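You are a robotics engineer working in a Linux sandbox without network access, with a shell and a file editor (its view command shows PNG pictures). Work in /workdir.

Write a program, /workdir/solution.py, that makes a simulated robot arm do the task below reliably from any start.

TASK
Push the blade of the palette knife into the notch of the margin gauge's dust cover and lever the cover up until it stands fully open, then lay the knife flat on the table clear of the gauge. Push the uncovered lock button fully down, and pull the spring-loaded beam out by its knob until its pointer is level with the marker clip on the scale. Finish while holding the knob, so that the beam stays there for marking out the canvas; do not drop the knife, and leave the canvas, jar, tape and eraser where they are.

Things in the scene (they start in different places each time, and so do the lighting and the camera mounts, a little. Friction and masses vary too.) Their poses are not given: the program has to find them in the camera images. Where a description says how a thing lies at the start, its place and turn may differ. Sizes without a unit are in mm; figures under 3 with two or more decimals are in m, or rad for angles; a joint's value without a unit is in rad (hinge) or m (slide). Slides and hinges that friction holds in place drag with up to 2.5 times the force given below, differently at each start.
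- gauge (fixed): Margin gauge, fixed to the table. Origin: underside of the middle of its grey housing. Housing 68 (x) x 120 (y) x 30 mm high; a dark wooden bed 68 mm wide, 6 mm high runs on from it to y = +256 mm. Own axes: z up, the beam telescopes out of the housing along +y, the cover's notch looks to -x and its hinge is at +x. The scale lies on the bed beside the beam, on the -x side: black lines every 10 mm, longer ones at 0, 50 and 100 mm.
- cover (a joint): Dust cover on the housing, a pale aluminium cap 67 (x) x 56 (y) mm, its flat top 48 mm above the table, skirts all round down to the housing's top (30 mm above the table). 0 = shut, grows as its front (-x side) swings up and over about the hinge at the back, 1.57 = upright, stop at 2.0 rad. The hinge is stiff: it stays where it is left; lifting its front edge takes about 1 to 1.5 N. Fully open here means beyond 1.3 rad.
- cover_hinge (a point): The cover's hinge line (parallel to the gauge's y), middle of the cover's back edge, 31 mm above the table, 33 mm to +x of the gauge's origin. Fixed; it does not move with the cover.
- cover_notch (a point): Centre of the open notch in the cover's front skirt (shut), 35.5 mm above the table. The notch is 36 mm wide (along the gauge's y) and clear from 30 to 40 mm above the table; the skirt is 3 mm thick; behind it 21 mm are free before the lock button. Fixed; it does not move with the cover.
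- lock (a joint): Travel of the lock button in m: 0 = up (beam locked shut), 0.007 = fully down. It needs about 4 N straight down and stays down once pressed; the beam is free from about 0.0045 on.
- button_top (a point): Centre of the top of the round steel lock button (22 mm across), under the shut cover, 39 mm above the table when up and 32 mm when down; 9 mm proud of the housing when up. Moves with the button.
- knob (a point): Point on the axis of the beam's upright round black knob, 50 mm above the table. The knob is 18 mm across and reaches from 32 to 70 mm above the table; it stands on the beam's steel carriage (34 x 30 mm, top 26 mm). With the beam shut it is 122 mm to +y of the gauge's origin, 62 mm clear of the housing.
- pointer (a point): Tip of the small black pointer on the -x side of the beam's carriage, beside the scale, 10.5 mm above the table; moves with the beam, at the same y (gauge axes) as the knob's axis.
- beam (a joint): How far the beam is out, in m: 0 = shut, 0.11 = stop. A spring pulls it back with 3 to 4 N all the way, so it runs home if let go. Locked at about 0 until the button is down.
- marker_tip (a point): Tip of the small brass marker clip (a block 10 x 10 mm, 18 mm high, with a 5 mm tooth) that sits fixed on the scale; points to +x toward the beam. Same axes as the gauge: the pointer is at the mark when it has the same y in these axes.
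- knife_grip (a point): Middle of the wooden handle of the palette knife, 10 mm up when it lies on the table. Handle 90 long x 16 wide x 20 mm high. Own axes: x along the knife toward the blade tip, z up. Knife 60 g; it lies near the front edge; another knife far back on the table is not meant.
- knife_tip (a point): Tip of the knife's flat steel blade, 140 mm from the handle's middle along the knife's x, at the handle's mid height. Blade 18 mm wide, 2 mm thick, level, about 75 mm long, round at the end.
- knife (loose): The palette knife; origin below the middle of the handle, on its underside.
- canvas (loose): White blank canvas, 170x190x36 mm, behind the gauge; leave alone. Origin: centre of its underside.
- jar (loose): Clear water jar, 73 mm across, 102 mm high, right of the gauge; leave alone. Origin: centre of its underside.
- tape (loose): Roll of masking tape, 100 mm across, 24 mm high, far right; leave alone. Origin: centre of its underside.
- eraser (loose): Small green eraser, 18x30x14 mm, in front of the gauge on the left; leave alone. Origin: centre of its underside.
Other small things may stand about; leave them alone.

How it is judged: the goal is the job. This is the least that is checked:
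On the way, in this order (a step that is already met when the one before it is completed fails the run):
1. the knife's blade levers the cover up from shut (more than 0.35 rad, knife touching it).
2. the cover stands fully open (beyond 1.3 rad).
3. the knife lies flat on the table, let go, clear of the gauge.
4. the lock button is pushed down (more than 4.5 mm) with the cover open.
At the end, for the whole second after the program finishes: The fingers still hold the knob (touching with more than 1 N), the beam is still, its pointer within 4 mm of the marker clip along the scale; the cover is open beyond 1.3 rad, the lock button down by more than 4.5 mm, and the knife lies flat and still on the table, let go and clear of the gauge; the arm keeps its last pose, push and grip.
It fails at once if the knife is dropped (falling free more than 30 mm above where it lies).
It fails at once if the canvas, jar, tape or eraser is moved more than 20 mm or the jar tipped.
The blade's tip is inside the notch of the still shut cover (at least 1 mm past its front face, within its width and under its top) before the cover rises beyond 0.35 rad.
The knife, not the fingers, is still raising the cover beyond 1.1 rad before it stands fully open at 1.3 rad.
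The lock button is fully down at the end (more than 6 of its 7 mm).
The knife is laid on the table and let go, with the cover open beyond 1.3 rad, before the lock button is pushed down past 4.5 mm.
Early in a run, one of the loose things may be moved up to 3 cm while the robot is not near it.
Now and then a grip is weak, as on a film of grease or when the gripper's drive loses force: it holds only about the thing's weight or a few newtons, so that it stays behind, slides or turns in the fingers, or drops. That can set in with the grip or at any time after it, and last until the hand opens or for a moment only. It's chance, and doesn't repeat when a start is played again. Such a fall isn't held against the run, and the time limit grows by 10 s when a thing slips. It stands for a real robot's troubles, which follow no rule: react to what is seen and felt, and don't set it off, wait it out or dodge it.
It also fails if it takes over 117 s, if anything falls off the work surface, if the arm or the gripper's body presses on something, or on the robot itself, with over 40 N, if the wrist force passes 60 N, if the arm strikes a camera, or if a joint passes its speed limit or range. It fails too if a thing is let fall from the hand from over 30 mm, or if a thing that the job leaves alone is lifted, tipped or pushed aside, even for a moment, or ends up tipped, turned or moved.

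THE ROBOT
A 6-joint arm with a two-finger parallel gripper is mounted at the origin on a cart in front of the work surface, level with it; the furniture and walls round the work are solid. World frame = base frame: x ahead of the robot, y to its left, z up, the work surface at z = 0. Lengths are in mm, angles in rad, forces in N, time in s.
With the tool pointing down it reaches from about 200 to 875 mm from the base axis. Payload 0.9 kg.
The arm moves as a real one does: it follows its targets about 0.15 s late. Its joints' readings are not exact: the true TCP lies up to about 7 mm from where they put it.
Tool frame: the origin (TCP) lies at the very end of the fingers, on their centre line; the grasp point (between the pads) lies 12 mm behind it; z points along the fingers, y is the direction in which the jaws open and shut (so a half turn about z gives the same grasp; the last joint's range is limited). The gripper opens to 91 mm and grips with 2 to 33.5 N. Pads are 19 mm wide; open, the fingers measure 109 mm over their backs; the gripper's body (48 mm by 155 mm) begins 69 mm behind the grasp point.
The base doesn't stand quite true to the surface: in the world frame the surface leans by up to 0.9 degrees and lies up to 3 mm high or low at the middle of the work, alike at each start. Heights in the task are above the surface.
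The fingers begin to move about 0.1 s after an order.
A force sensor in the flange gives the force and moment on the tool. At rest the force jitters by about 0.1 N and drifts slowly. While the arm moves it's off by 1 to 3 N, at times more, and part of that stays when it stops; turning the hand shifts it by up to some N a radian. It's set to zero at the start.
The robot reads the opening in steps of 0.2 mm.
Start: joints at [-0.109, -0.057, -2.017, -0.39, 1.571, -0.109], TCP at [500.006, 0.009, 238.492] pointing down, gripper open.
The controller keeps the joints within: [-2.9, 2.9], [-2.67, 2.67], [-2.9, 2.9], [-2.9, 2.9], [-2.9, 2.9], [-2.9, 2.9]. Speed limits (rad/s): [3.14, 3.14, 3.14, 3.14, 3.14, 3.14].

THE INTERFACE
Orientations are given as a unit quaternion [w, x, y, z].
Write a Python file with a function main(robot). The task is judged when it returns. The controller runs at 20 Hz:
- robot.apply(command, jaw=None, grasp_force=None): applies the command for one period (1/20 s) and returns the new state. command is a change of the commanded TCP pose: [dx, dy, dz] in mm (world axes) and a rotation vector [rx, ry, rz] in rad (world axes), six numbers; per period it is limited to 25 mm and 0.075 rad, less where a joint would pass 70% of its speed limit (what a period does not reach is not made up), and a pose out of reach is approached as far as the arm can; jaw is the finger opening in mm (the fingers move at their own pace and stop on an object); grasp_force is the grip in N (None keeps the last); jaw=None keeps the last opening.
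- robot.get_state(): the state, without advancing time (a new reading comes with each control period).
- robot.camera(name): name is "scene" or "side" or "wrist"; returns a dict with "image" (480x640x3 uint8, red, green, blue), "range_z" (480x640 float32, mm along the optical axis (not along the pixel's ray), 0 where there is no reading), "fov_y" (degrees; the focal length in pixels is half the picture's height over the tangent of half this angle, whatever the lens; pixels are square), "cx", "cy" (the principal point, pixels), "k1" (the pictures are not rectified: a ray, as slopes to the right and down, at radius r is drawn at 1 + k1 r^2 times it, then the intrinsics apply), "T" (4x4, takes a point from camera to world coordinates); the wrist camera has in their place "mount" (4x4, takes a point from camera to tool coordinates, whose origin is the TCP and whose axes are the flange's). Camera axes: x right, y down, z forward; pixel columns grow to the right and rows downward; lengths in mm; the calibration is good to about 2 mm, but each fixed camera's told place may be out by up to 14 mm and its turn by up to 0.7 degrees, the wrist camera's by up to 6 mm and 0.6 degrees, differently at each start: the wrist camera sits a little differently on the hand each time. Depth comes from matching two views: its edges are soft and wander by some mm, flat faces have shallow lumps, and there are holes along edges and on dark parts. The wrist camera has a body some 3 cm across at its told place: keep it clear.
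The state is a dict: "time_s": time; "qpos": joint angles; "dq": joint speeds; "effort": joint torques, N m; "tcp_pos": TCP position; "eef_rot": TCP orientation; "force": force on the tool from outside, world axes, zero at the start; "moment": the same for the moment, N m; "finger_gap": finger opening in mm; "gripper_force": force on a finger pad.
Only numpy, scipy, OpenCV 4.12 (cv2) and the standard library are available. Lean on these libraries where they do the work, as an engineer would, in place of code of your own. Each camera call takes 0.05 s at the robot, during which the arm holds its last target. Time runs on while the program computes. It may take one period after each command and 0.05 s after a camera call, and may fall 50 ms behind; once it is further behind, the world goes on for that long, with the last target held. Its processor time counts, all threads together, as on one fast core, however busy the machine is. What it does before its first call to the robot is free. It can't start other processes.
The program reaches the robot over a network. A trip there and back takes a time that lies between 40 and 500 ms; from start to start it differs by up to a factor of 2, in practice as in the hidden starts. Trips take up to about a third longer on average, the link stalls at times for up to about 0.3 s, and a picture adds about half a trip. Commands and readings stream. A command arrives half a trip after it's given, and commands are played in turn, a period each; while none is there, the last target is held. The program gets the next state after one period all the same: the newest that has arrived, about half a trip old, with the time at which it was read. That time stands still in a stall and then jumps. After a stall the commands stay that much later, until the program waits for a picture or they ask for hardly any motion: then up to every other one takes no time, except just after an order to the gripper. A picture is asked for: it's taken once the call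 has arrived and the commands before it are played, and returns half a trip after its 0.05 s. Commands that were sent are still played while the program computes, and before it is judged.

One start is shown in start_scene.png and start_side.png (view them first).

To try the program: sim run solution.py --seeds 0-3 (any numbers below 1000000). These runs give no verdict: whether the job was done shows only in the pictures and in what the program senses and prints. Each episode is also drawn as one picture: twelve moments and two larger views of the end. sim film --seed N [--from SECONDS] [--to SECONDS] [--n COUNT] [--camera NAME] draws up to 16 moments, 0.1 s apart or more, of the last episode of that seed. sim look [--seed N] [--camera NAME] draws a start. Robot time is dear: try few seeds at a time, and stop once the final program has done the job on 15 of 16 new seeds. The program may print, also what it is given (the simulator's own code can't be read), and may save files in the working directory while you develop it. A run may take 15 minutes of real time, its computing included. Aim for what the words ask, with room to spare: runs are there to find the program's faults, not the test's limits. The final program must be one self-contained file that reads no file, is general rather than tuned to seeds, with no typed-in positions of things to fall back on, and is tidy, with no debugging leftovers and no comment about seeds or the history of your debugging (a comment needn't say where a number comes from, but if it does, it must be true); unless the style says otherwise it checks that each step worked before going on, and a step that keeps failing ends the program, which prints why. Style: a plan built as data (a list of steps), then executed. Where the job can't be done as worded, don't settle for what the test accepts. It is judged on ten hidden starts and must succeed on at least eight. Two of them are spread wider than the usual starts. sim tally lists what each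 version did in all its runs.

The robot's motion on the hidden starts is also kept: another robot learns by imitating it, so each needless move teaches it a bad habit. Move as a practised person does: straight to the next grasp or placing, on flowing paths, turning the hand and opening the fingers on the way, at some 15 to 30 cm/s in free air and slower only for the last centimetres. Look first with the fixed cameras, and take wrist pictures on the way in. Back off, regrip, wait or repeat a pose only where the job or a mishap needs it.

View /workdir/start_scene.png

View /workdir/start_side.png

```bash
cd /workdir; ls -la; sim --help; sim run --help; sim look --help; sim film --help; nproc; python3 -c "import sys,numpy,scipy;print(sys.version,numpy.__version__,scipy.__version__)"; python3 -c "import matplotlib"
```

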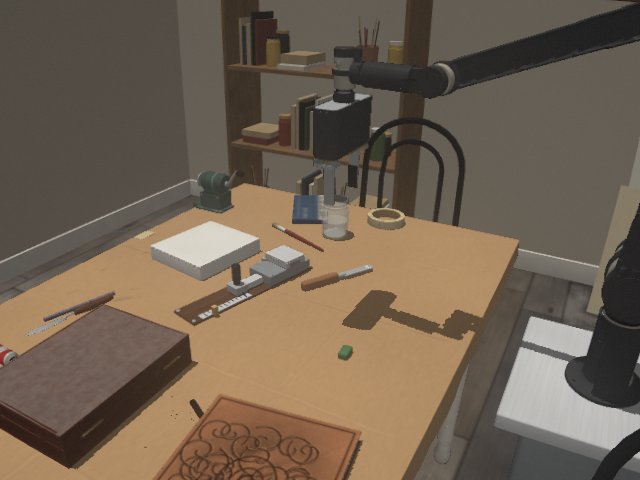

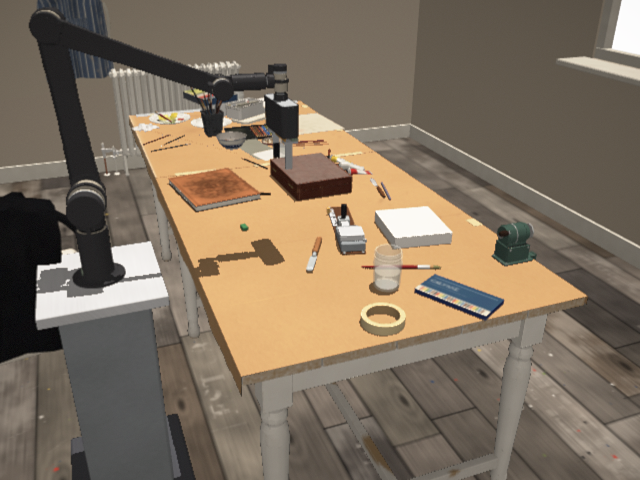

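```text
total 784
drwxr-xr-x  3 agent agent   4096 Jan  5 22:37 .
drwxr-xr-x 23 root  root    4096 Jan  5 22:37 ..
drwxr-xr-x  2 agent agent   4096 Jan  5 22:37 pics
-rw-r--r--  1 agent agent 381567 Jan  1  1970 start_scene.png
-rw-r--r--  1 agent agent 402920 Jan  1  1970 start_side.png
usage: sim [-h] {run,look,film,tally} ...

positional arguments:
  {run,look,film,tally}

options:
  -h, --help            show this help message and exit
usage: sim run [-h] [--seeds SEEDS] [--film] program

positional arguments:
  program

options:
  -h, --help     show this help message and exit
  --seeds SEEDS
  --film
usage: sim look [-h] [--seed SEED] [--camera CAMERA]

options:
  -h, --help       show this help message and exit
  --seed SEED
  --camera CAMERA
usage: sim film [-h] [--seed SEED] [--from START] [--to STOP] [--n N]
                [--camera CAMERA]

options:
  -h, --help       show this help message and exit
  --seed SEED
  --from START
  --to STOP
  --n N
  --camera CAMERA
4
3.13.15 (main, Aug  5 2026, 12:25:43) [GCC 15.3.0] 2.3.5 1.16.1
Traceback (most recent call last):
  File "<string>", line 1, in <module>
    import matplotlib
ModuleNotFoundError: No module named 'matplotlib'
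```

```bash
cd /workdir; mkdir -p data; cat > grab.py <<'E'
import pickle, numpy as np, time
def main(robot):
    d={'state':robot.get_state()}
    for n in ('scene','side','wrist'):
        d[n]=robot.camera(n); print(n, robot.get_state()['time_s'])
    key=int(d['scene']['image'].astype(np.int64).sum())
    print('KEY',key)
    pickle.dump(d,open(f'data/start_{key}.pkl','wb'))
    np.set_printoptions(precision=3,suppress=True)
    print(d['state'])
    for n in ('scene','side','wrist'):
        print({k:v for k,v in d[n].items() if k not in('image','range_z')})
E
time sim run grab.py --seeds 0-1; ls data pics
```

```text
seed 0: ran (2.45 s)
  peaks (forces smoothed over 0.04 s; joint_speed as a share of its limit): {'wrist_N': 0.13, 'joint_speed': 0.0}
  printed:
    scene 0.2833
    side 0.65
    wrist 1.0417
    KEY 101142155
    {'time_s': 0.0, 'qpos': array([-0.111, -0.055, -2.02 , -0.387,  1.568, -0.109]), 'dq': array([ 0.001,  0.   , -0.002, -0.   , -0.001, -0.   ]), 'effort': array([ 0.147, -8.383,  9.405, -1.995,  0.016,  0.014]), 'tcp_pos': array([498.47 ,  -1.154, 235.649]), 'eef_rot': array([ 0.001,  1.   , -0.001, -0.004]), 'force': array([0., 0., 0.]), 'moment': array([-0.   , -0.001,  0.   ]), 'gripper_force': 0.0, 'finger_gap': 91.143}
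    {'fov_y': 47.16612588408669, 'cx': 322.4747594367789, 'cy': 247.69180726338007, 'k1': -0.10783749797465468, 'T': array([[ -0.918,  -0.149,   0.367, 108.722],
           [ -0.395,   0.392,  -0.831, 857.826],
           [ -0.02 ,  -0.908,  -0.419, 557.136],
           [  0.   ,   0.   ,   0.   ,   1.   ]])}
    {'fov_y': 41.879864146719754, 'cx': 318.427088530467, 'cy': 237.08275802594466, 'k1': 0.003296044212212871, 'T': array([[    0.921,    -0.186,     0.343,    -9.903],
           [   -0.39 ,    -0.394,     0.832, -1512.209],
           [   -0.02 ,    -0.9  ,    -0.435,   787.869],
           [    0.   ,     0.   ,     0.   ,     1.   ]])}
    {'fov_y': 51.14360598809151, 'cx': 322.66919359113103, 'cy': 251.52225650189928, 'k1': -0.07380179177025627, 'mount': array([[   0.001,   -0.965,   -0.262,   70.504],
           [   1.   ,    0.   ,    0.002,    9.768],
           [  -0.002,   -0.262,    0.965, -149.69 ],
           [   0.   ,    0.   ,    0.   ,    1.   ]])}
seed 1: ran (2.76 s)
  peaks (forces smoothed over 0.04 s; joint_speed as a share of its limit): {'wrist_N': 0.13, 'joint_speed': 0.0}
  printed:
    scene 0.3417
    side 0.8333
    wrist 1.3
    KEY 99306742
    {'time_s': 0.0, 'qpos': array([-0.111, -0.055, -2.02 , -0.387,  1.568, -0.109]), 'dq': array([-0.   ,  0.001, -0.001,  0.   ,  0.001,  0.001]), 'effort': array([ 0.154, -8.428,  9.422, -1.99 ,  0.054,  0.031]), 'tcp_pos': array([498.465,  -1.143, 235.631]), 'eef_rot': array([ 0.001,  1.   , -0.001, -0.004]), 'force': array([0., 0., 0.]), 'moment': array([0.008, 0.006, 0.003]), 'gripper_force': 0.0, 'finger_gap': 91.143}
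    {'fov_y': 47.16612588408669, 'cx': 322.4747594367789, 'cy': 247.69180726338007, 'k1': -0.10783749797465468, 'T': array([[ -0.901,  -0.179,   0.395, 128.372],
           [ -0.434,   0.382,  -0.816, 878.488],
           [ -0.005,  -0.907,  -0.422, 551.97 ],
           [  0.   ,   0.   ,   0.   ,   1.   ]])}
    {'fov_y': 41.879864146719754, 'cx': 318.427088530467, 'cy': 237.08275802594466, 'k1': 0.003296044212212871, 'T': array([[    0.924,    -0.18 ,     0.338,     7.814],
           [   -0.383,    -0.425,     0.82 , -1507.762],
           [   -0.004,    -0.887,    -0.462,   812.047],
           [    0.   ,     0.   ,     0.   ,     1.   ]])}
    {'fov_y': 51.14360598809151, 'cx': 322.66919359113103, 'cy': 251.52225650189928, 'k1': -0.07380179177025627, 'mount': array([[   0.001,   -0.965,   -0.262,   70.504],
           [   1.   ,    0.   ,    0.002,    9.766],
           [  -0.002,   -0.262,    0.965, -149.689],
           [   0.   ,    0.   ,    0.   ,    1.   ]])}
2 run
data:
start_101142155.pkl
start_99306742.pkl

pics:

real	0m10.014s
user	0m0.029s
sys	0m0.006s
```

```bash
cd /workdir; mv data/start_101142155.pkl data/s0.pkl; mv data/start_99306742.pkl data/s1.pkl
sed -i '/print(d\[.state/d;/print({k/d' grab.py; sed -i '$d' grab.py; sim run grab.py --seeds 2-15 > log.txt; python3 - <<'E'
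import re,os
s=None
for l in open('log.txt'):
    m=re.match(r'seed (\d+)',l)
    if m: s=m[1]
    if 'KEY' in l: os.rename(f'data/start_{l.split()[1]}.pkl',f'data/s{s}.pkl')
E
grep wrist\  log.txt | tr '\n' ' '; ls data . pics
cat > util.py <<'E'
import numpy as np, cv2, pickle
from scipy.spatial.transform import Rotation as Rot
def load(n): return pickle.load(open(f'data/{n}.pkl','rb'))
def toolT(s):
    T=np.eye(4); T[:3,:3]=Rot.from_quat(s['eef_rot'],scalar_first=True).as_matrix(); T[:3,3]=s['tcp_pos']; return T
def K(c):
    f=240/np.tan(np.radians(c['fov_y'])/2); return np.array([[f,0,c['cx']],[0,f,c['cy']],[0,0,1]])
def cloud(c,T):
    u,v=np.meshgrid(np.arange(640.),np.arange(480.))
    r=cv2.undistortPoints(np.stack([u,v],-1).reshape(-1,1,2),K(c),np.array([c['k1'],0,0,0])).reshape(480,640,2)
    z=c['range_z']; P=np.dstack([r*z[...,None],z])@T[:3,:3].T+T[:3,3]; P[z<=0]=np.nan; return P
def proj(c,T,P):
    p=(P-T[:3,3])@T[:3,:3]; s=p[...,:2]/p[...,2:]; s=s*(1+c['k1']*(s**2).sum(-1,keepdims=True)); k=K(c)
    return s*k[0,0]+k[:2,2]
def ortho(c,T,z=0,x=(250,850),y=(-400,400),res=1):
    X,Y=np.meshgrid(np.arange(x[1],x[0],-res),np.arange(y[1],y[0],-res),indexing='ij')
    uv=proj(c,T,np.dstack([X,Y,X*0+z]).astype(float)).astype(np.float32)
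    return cv2.remap(c['image'],uv[...,0],uv[...,1],cv2.INTER_LINEAR)
E
python3 - <<'E'
from util import *
ims=[];w=[]
for s in range(16):
    d=load(f's{s}'); ims.append(ortho(d['scene'],d['scene']['T'],10,res=1.6)); w.append(cv2.resize(d['wrist']['image'],(480,360)))
cv2.imwrite('a.png',np.vstack([np.hstack(ims[i:i+4]) for i in range(0,16,4)])[...,::-1])
cv2.imwrite('b.png',np.vstack([np.hstack(w[i:i+4]) for i in range(0,16,4)])[...,::-1])
E
```

View /workdir/a.png

View /workdir/b.png

```text
    wrist 1.1583     wrist 1.15     wrist 1.3167     wrist 1.0083     wrist 0.9333     wrist 1.4     wrist 0.95     wrist 0.9167     wrist 1.4917     wrist 1.3167     wrist 1.4083     wrist 1.0083     wrist 1.225     wrist 1.3583 .:
data
grab.py
log.txt
pics
start_scene.png
start_side.png

data:
s0.pkl
s1.pkl
s10.pkl
s11.pkl
s12.pkl
s13.pkl
s14.pkl
s15.pkl
s2.pkl
s3.pkl
s4.pkl
s5.pkl
s6.pkl
s7.pkl
s8.pkl
s9.pkl

pics:
```

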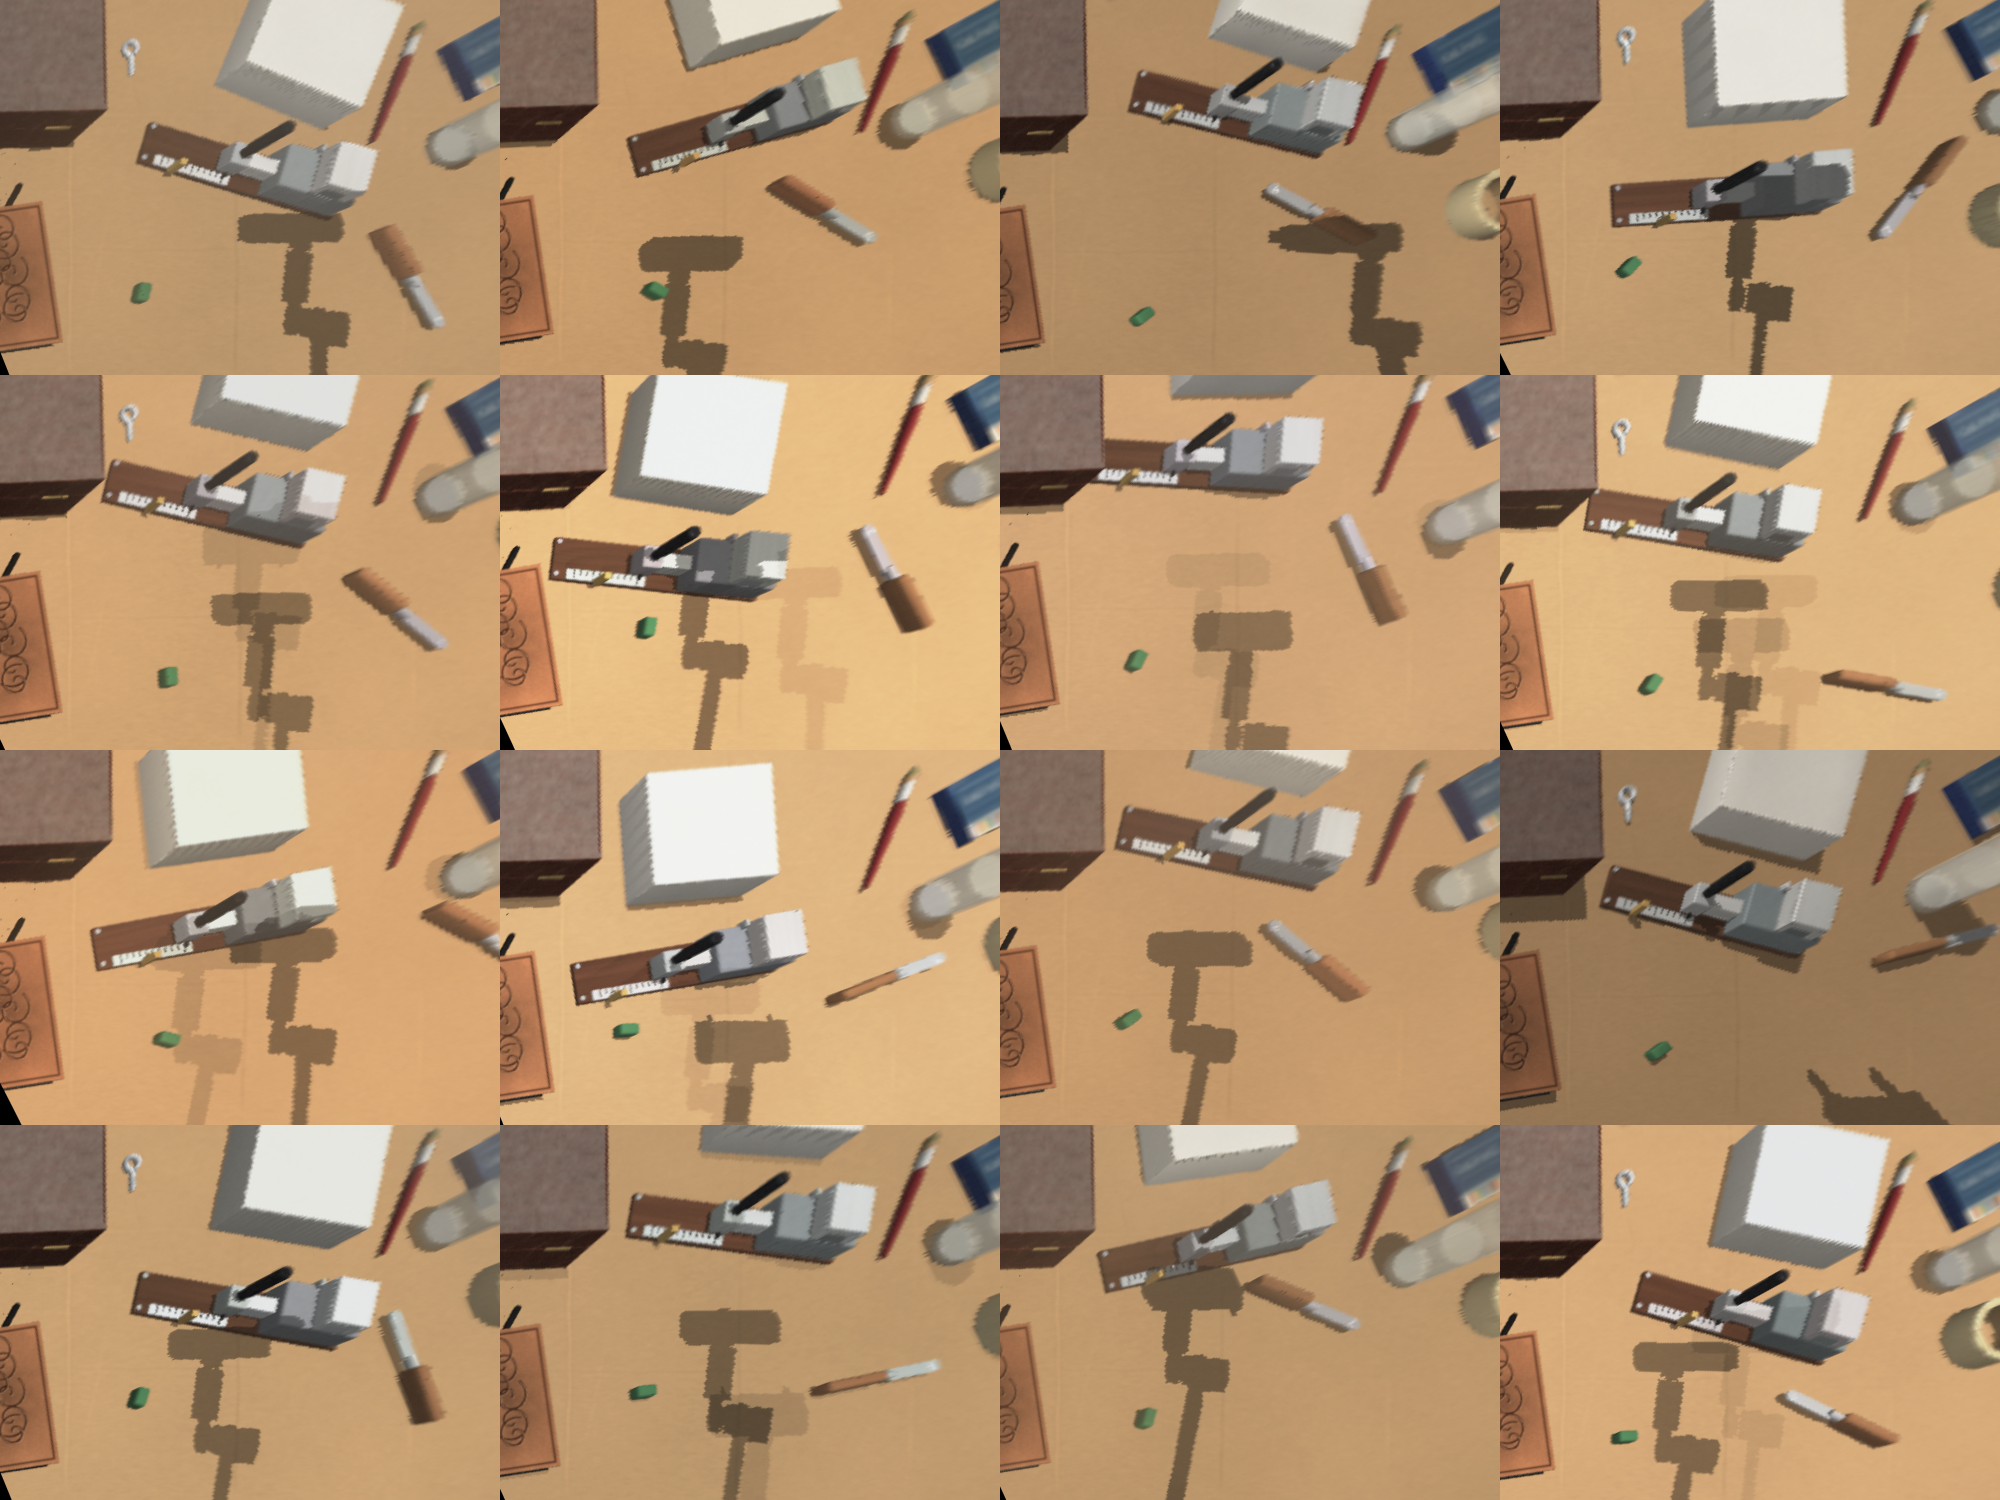

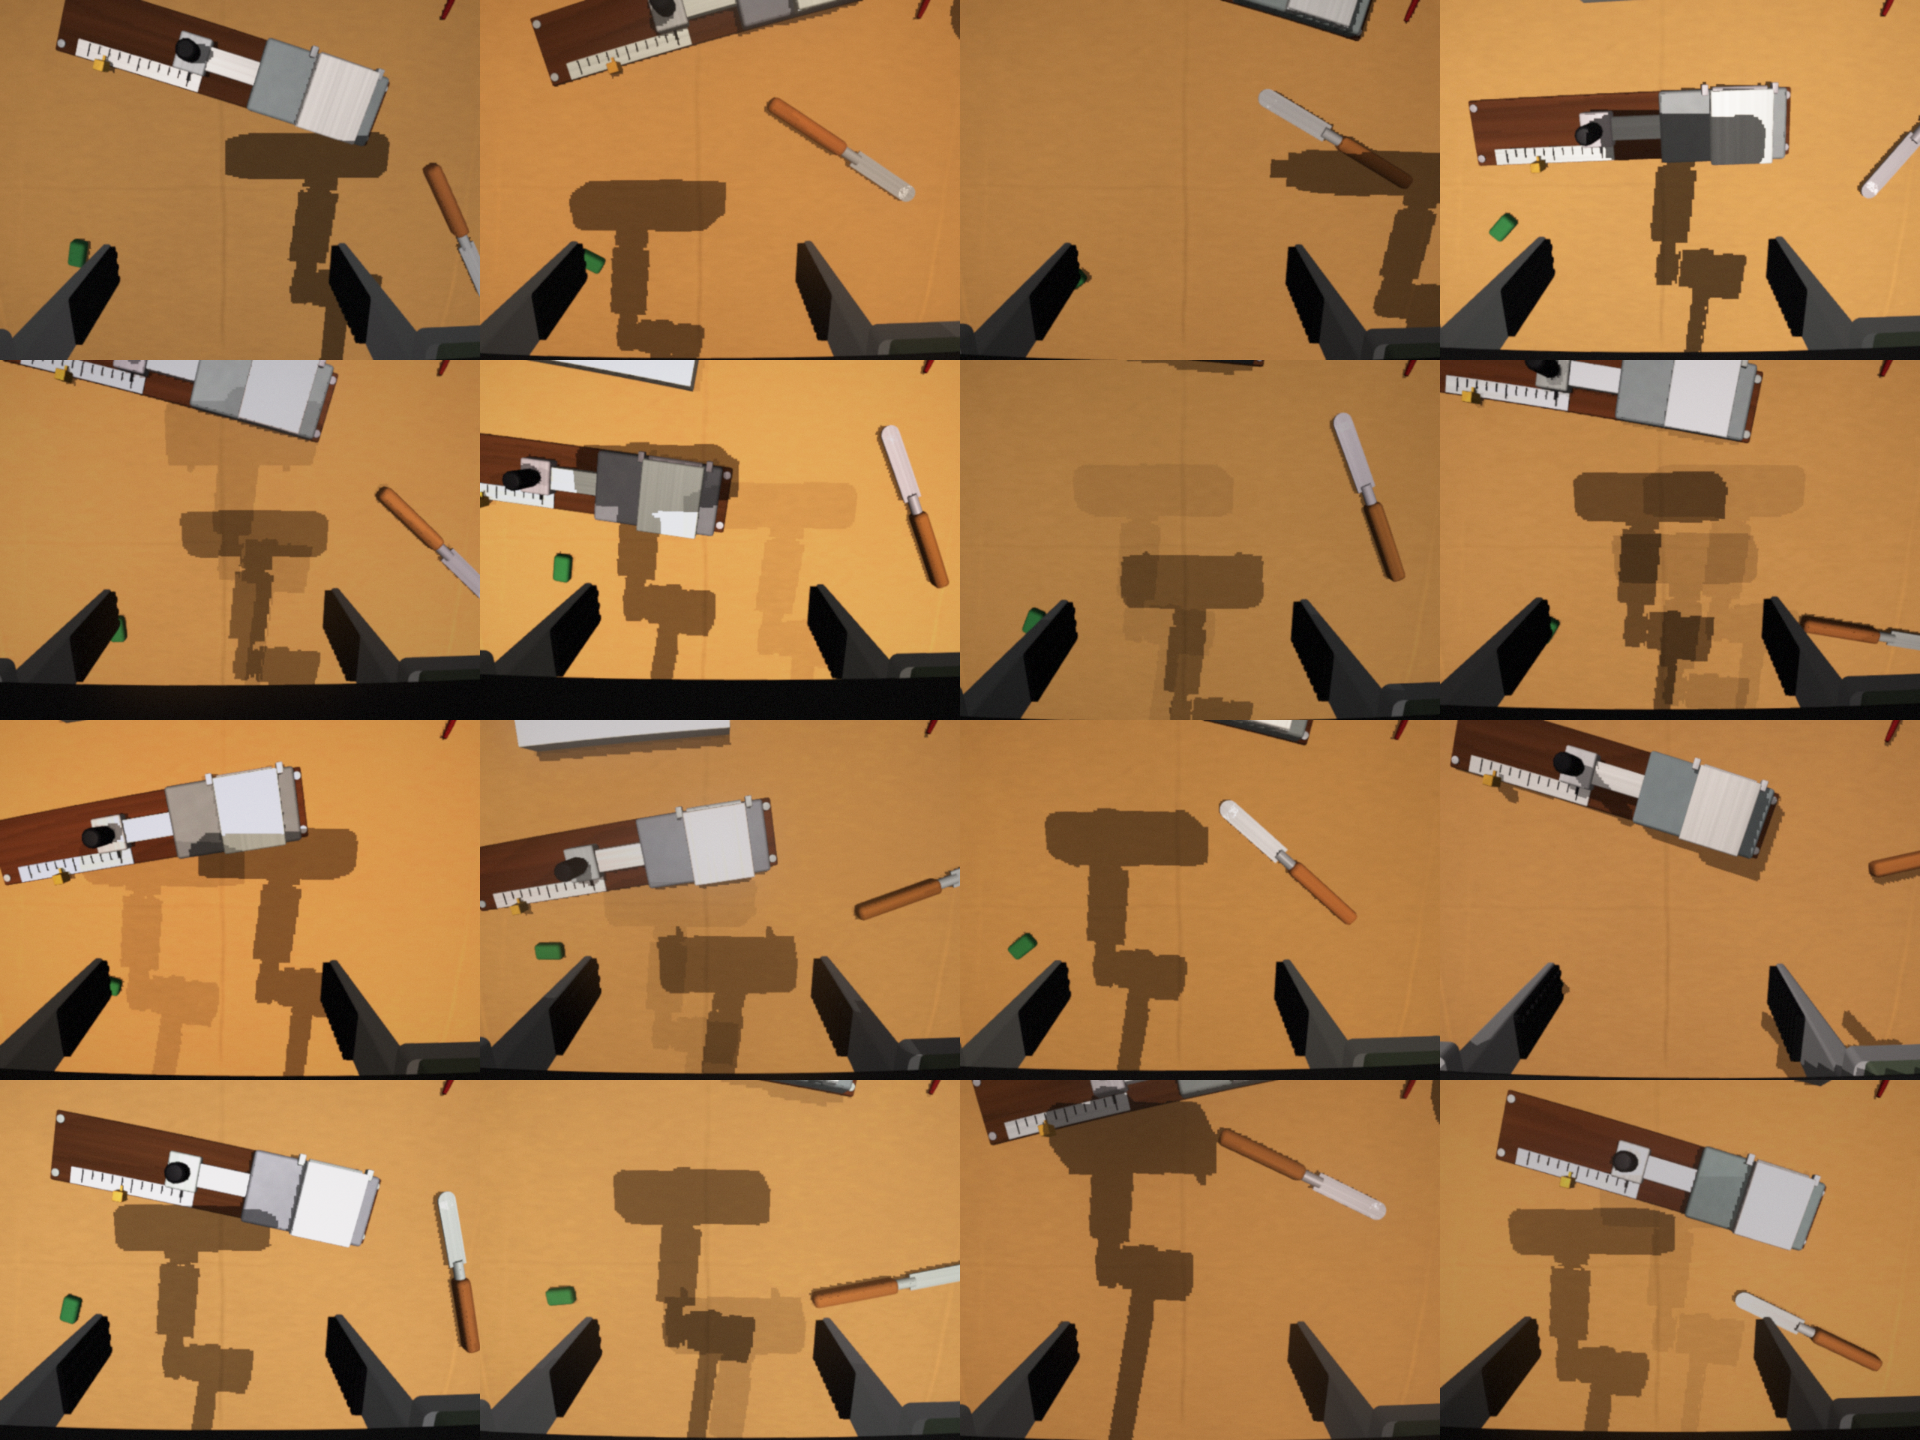

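```bash
cd /workdir; cat >> util.py <<'E'
def plane(P):
    Q=P.reshape(-1,3); Q=Q[np.isfinite(Q[:,2])]; Q=Q[(Q[:,0]>280)&(Q[:,0]<850)&(abs(Q[:,1])<450)&(abs(Q[:,2])<30)]
    A=np.c_[Q[:,:2],np.ones(len(Q))]; c=np.array([0,0,np.median(Q[:,2])])
    for t in (10,5,3,2,2):
        m=abs(Q[:,2]-A@c)<t; c=np.linalg.lstsq(A[m],Q[m,2],rcond=None)[0]
    return c,np.std((Q[:,2]-A@c)[abs(Q[:,2]-A@c)<6])
def col(h,lo=-5,hi=55):
    im=cv2.applyColorMap(np.clip(np.nan_to_num((h-lo)/(hi-lo)*255),0,255).astype(np.uint8),cv2.COLORMAP_TURBO); im[~np.isfinite(h)]=0; return im
def hmap(P,h,res=2,x=(230,870),y=(-480,400)):
    m=np.isfinite(h)&(h<130); i=((x[1]-P[m][:,0])/res).astype(int); j=((y[1]-P[m][:,1])/res).astype(int)
    H=np.full((int((x[1]-x[0])/res),int((y[1]-y[0])/res)),-np.inf); k=(i>=0)&(j>=0)&(i<H.shape[0])&(j<H.shape[1])
    np.maximum.at(H,(i[k],j[k]),h[m][k]); return H
E
python3 - <<'E'
from util import *
np.set_printoptions(precision=4,suppress=True)
rows=[]
for s in range(16):
    d=load(f's{s}'); r=[]
    for n in('scene','side','wrist'):
        c=d[n]; T=c['T'] if 'T' in c else toolT(d['state'])@c['mount']
        P=cloud(c,T); pl,sd=plane(P); print(s,n,pl[:2],round(pl@[500,0,1],1),round(sd,2),end=' | ')
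        h=P[...,2]-P[...,:2]@pl[:2]-pl[2]
        r.append(cv2.resize(col(hmap(P,h,res=4 if n!='wrist' else 2)),(660,480),interpolation=cv2.INTER_NEAREST))
    print(d['wrist']['mount'][:3,3])
    rows.append(np.hstack(r))
cv2.imwrite('a.png',np.vstack([rows[i] for i in (0,3,9,13)]))
d=load('s13');c=d['wrist'];P=cloud(c,toolT(d['state'])@c['mount']);pl,_=plane(P)
cv2.imwrite('b.png',cv2.resize(np.hstack([c['image'][...,::-1],col(P[...,2]-P[...,:2]@pl[:2]-pl[2])]),None,fx=1.5,fy=1.5))
E
```

View /workdir/a.png

View /workdir/b.png

```text
0 scene [-0.0031 -0.0028] -0.2 1.87 | 0 side [-0.0013 -0.0064] -4.6 2.63 | 0 wrist [-0.0038 -0.0005] -1.0 1.45 | [  70.5043    9.7677 -149.6901]
1 scene [ 0.0096 -0.0053] -9.0 1.94 | 1 side [ 0.0028 -0.0115] -8.2 2.71 | 1 wrist [-0.0045 -0.0064] -1.0 1.37 | [  70.5044    9.766  -149.6894]
2 scene [ 0.0059 -0.0015] -14.0 1.9 | 2 side [ 0.0119 -0.004 ] 8.5 2.53 | 2 wrist [-0.0017 -0.0135] -2.6 0.86 | [  70.5045    9.7631 -149.6881]
3 scene [ 0.0081 -0.0187] 3.3 2.0 | 3 side [ 0.007  -0.0148] -13.8 2.81 | 3 wrist [-0.0046 -0.0042] 0.2 1.42 | [  70.5048    9.7663 -149.6897]
4 scene [-0.0007 -0.0121] 7.3 2.0 | 4 side [-0.0012 -0.0054] -0.6 2.7 | 4 wrist [-0.0048 -0.0068] -7.6 1.06 | [  70.5042    9.7664 -149.6894]
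5 scene [ 0.0006 -0.017 ] 7.9 2.01 | 5 side [ 0.0077 -0.0028] 15.6 2.63 | 5 wrist [-0.0015 -0.0096] -4.4 1.25 | [  70.5046    9.7641 -149.6886]
6 scene [ 0.0101 -0.0107] 9.5 2.02 | 6 side [ 0.0181 -0.0104] 8.4 2.62 | 6 wrist [-0.005  -0.0056] 1.9 0.85 | [  70.5046    9.7662 -149.6896]
7 scene [ 0.0001 -0.0091] -6.6 2.04 | 7 side [ 0.008  -0.0106] 3.3 2.71 | 7 wrist [-0.008  -0.0108] -2.2 1.19 | [  70.505     9.7654 -149.6894]
8 scene [ 0.0146 -0.0181] 11.2 1.94 | 8 side [ 0.0021 -0.0137] -5.2 2.71 | 8 wrist [-0.0037 -0.014 ] -3.0 1.37 | [  70.5051    9.7628 -149.6884]
9 scene [ 0.0076 -0.0029] -3.0 2.11 | 9 side [-0.0013 -0.0034] -0.9 2.64 | 9 wrist [ 0.0045 -0.0105] 0.8 1.37 | [  70.5023    9.7645 -149.6876]
10 scene [ 0.0092 -0.0062] 2.8 1.91 | 10 side [ 0.0062 -0.0074] 12.1 2.62 | 10 wrist [-0.0021 -0.0038] -5.4 0.86 | [  70.5038    9.7667 -149.6894]
11 scene [ 0.0007 -0.0156] 1.4 2.03 | 11 side [ 0.0074 -0.0097] 13.9 2.79 | 11 wrist [-0.0035 -0.0174] -5.3 1.4 | [  70.5046    9.7626 -149.6879]
12 scene [ 0.0121 -0.0173] 4.1 1.94 | 12 side [ 0.0041 -0.0143] -0.8 2.74 | 12 wrist [-0.0033 -0.004 ] 0.9 1.48 | [  70.5048    9.7659 -149.6895]
13 scene [ 0.0095 -0.0147] 5.3 1.9 | 13 side [-0.0071 -0.011 ] 1.1 2.64 | 13 wrist [ 0.0038 -0.0137] -0.7 0.85 | [  70.5027    9.7634 -149.6873]
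14 scene [ 0.0083 -0.0031] -3.7 1.94 | 14 side [ 0.0078 -0.0136] -2.8 2.58 | 14 wrist [ 0.0001 -0.0045] -1.3 1.27 | [  70.5037    9.766  -149.689 ]
15 scene [ 0.0073 -0.005 ] -11.3 1.93 | 15 side [-0.0005 -0.0124] -7.2 2.63 | 15 wrist [-0.0111 -0.0048] 0.4 1.47 | [  70.5068    9.7658 -149.6906]
```

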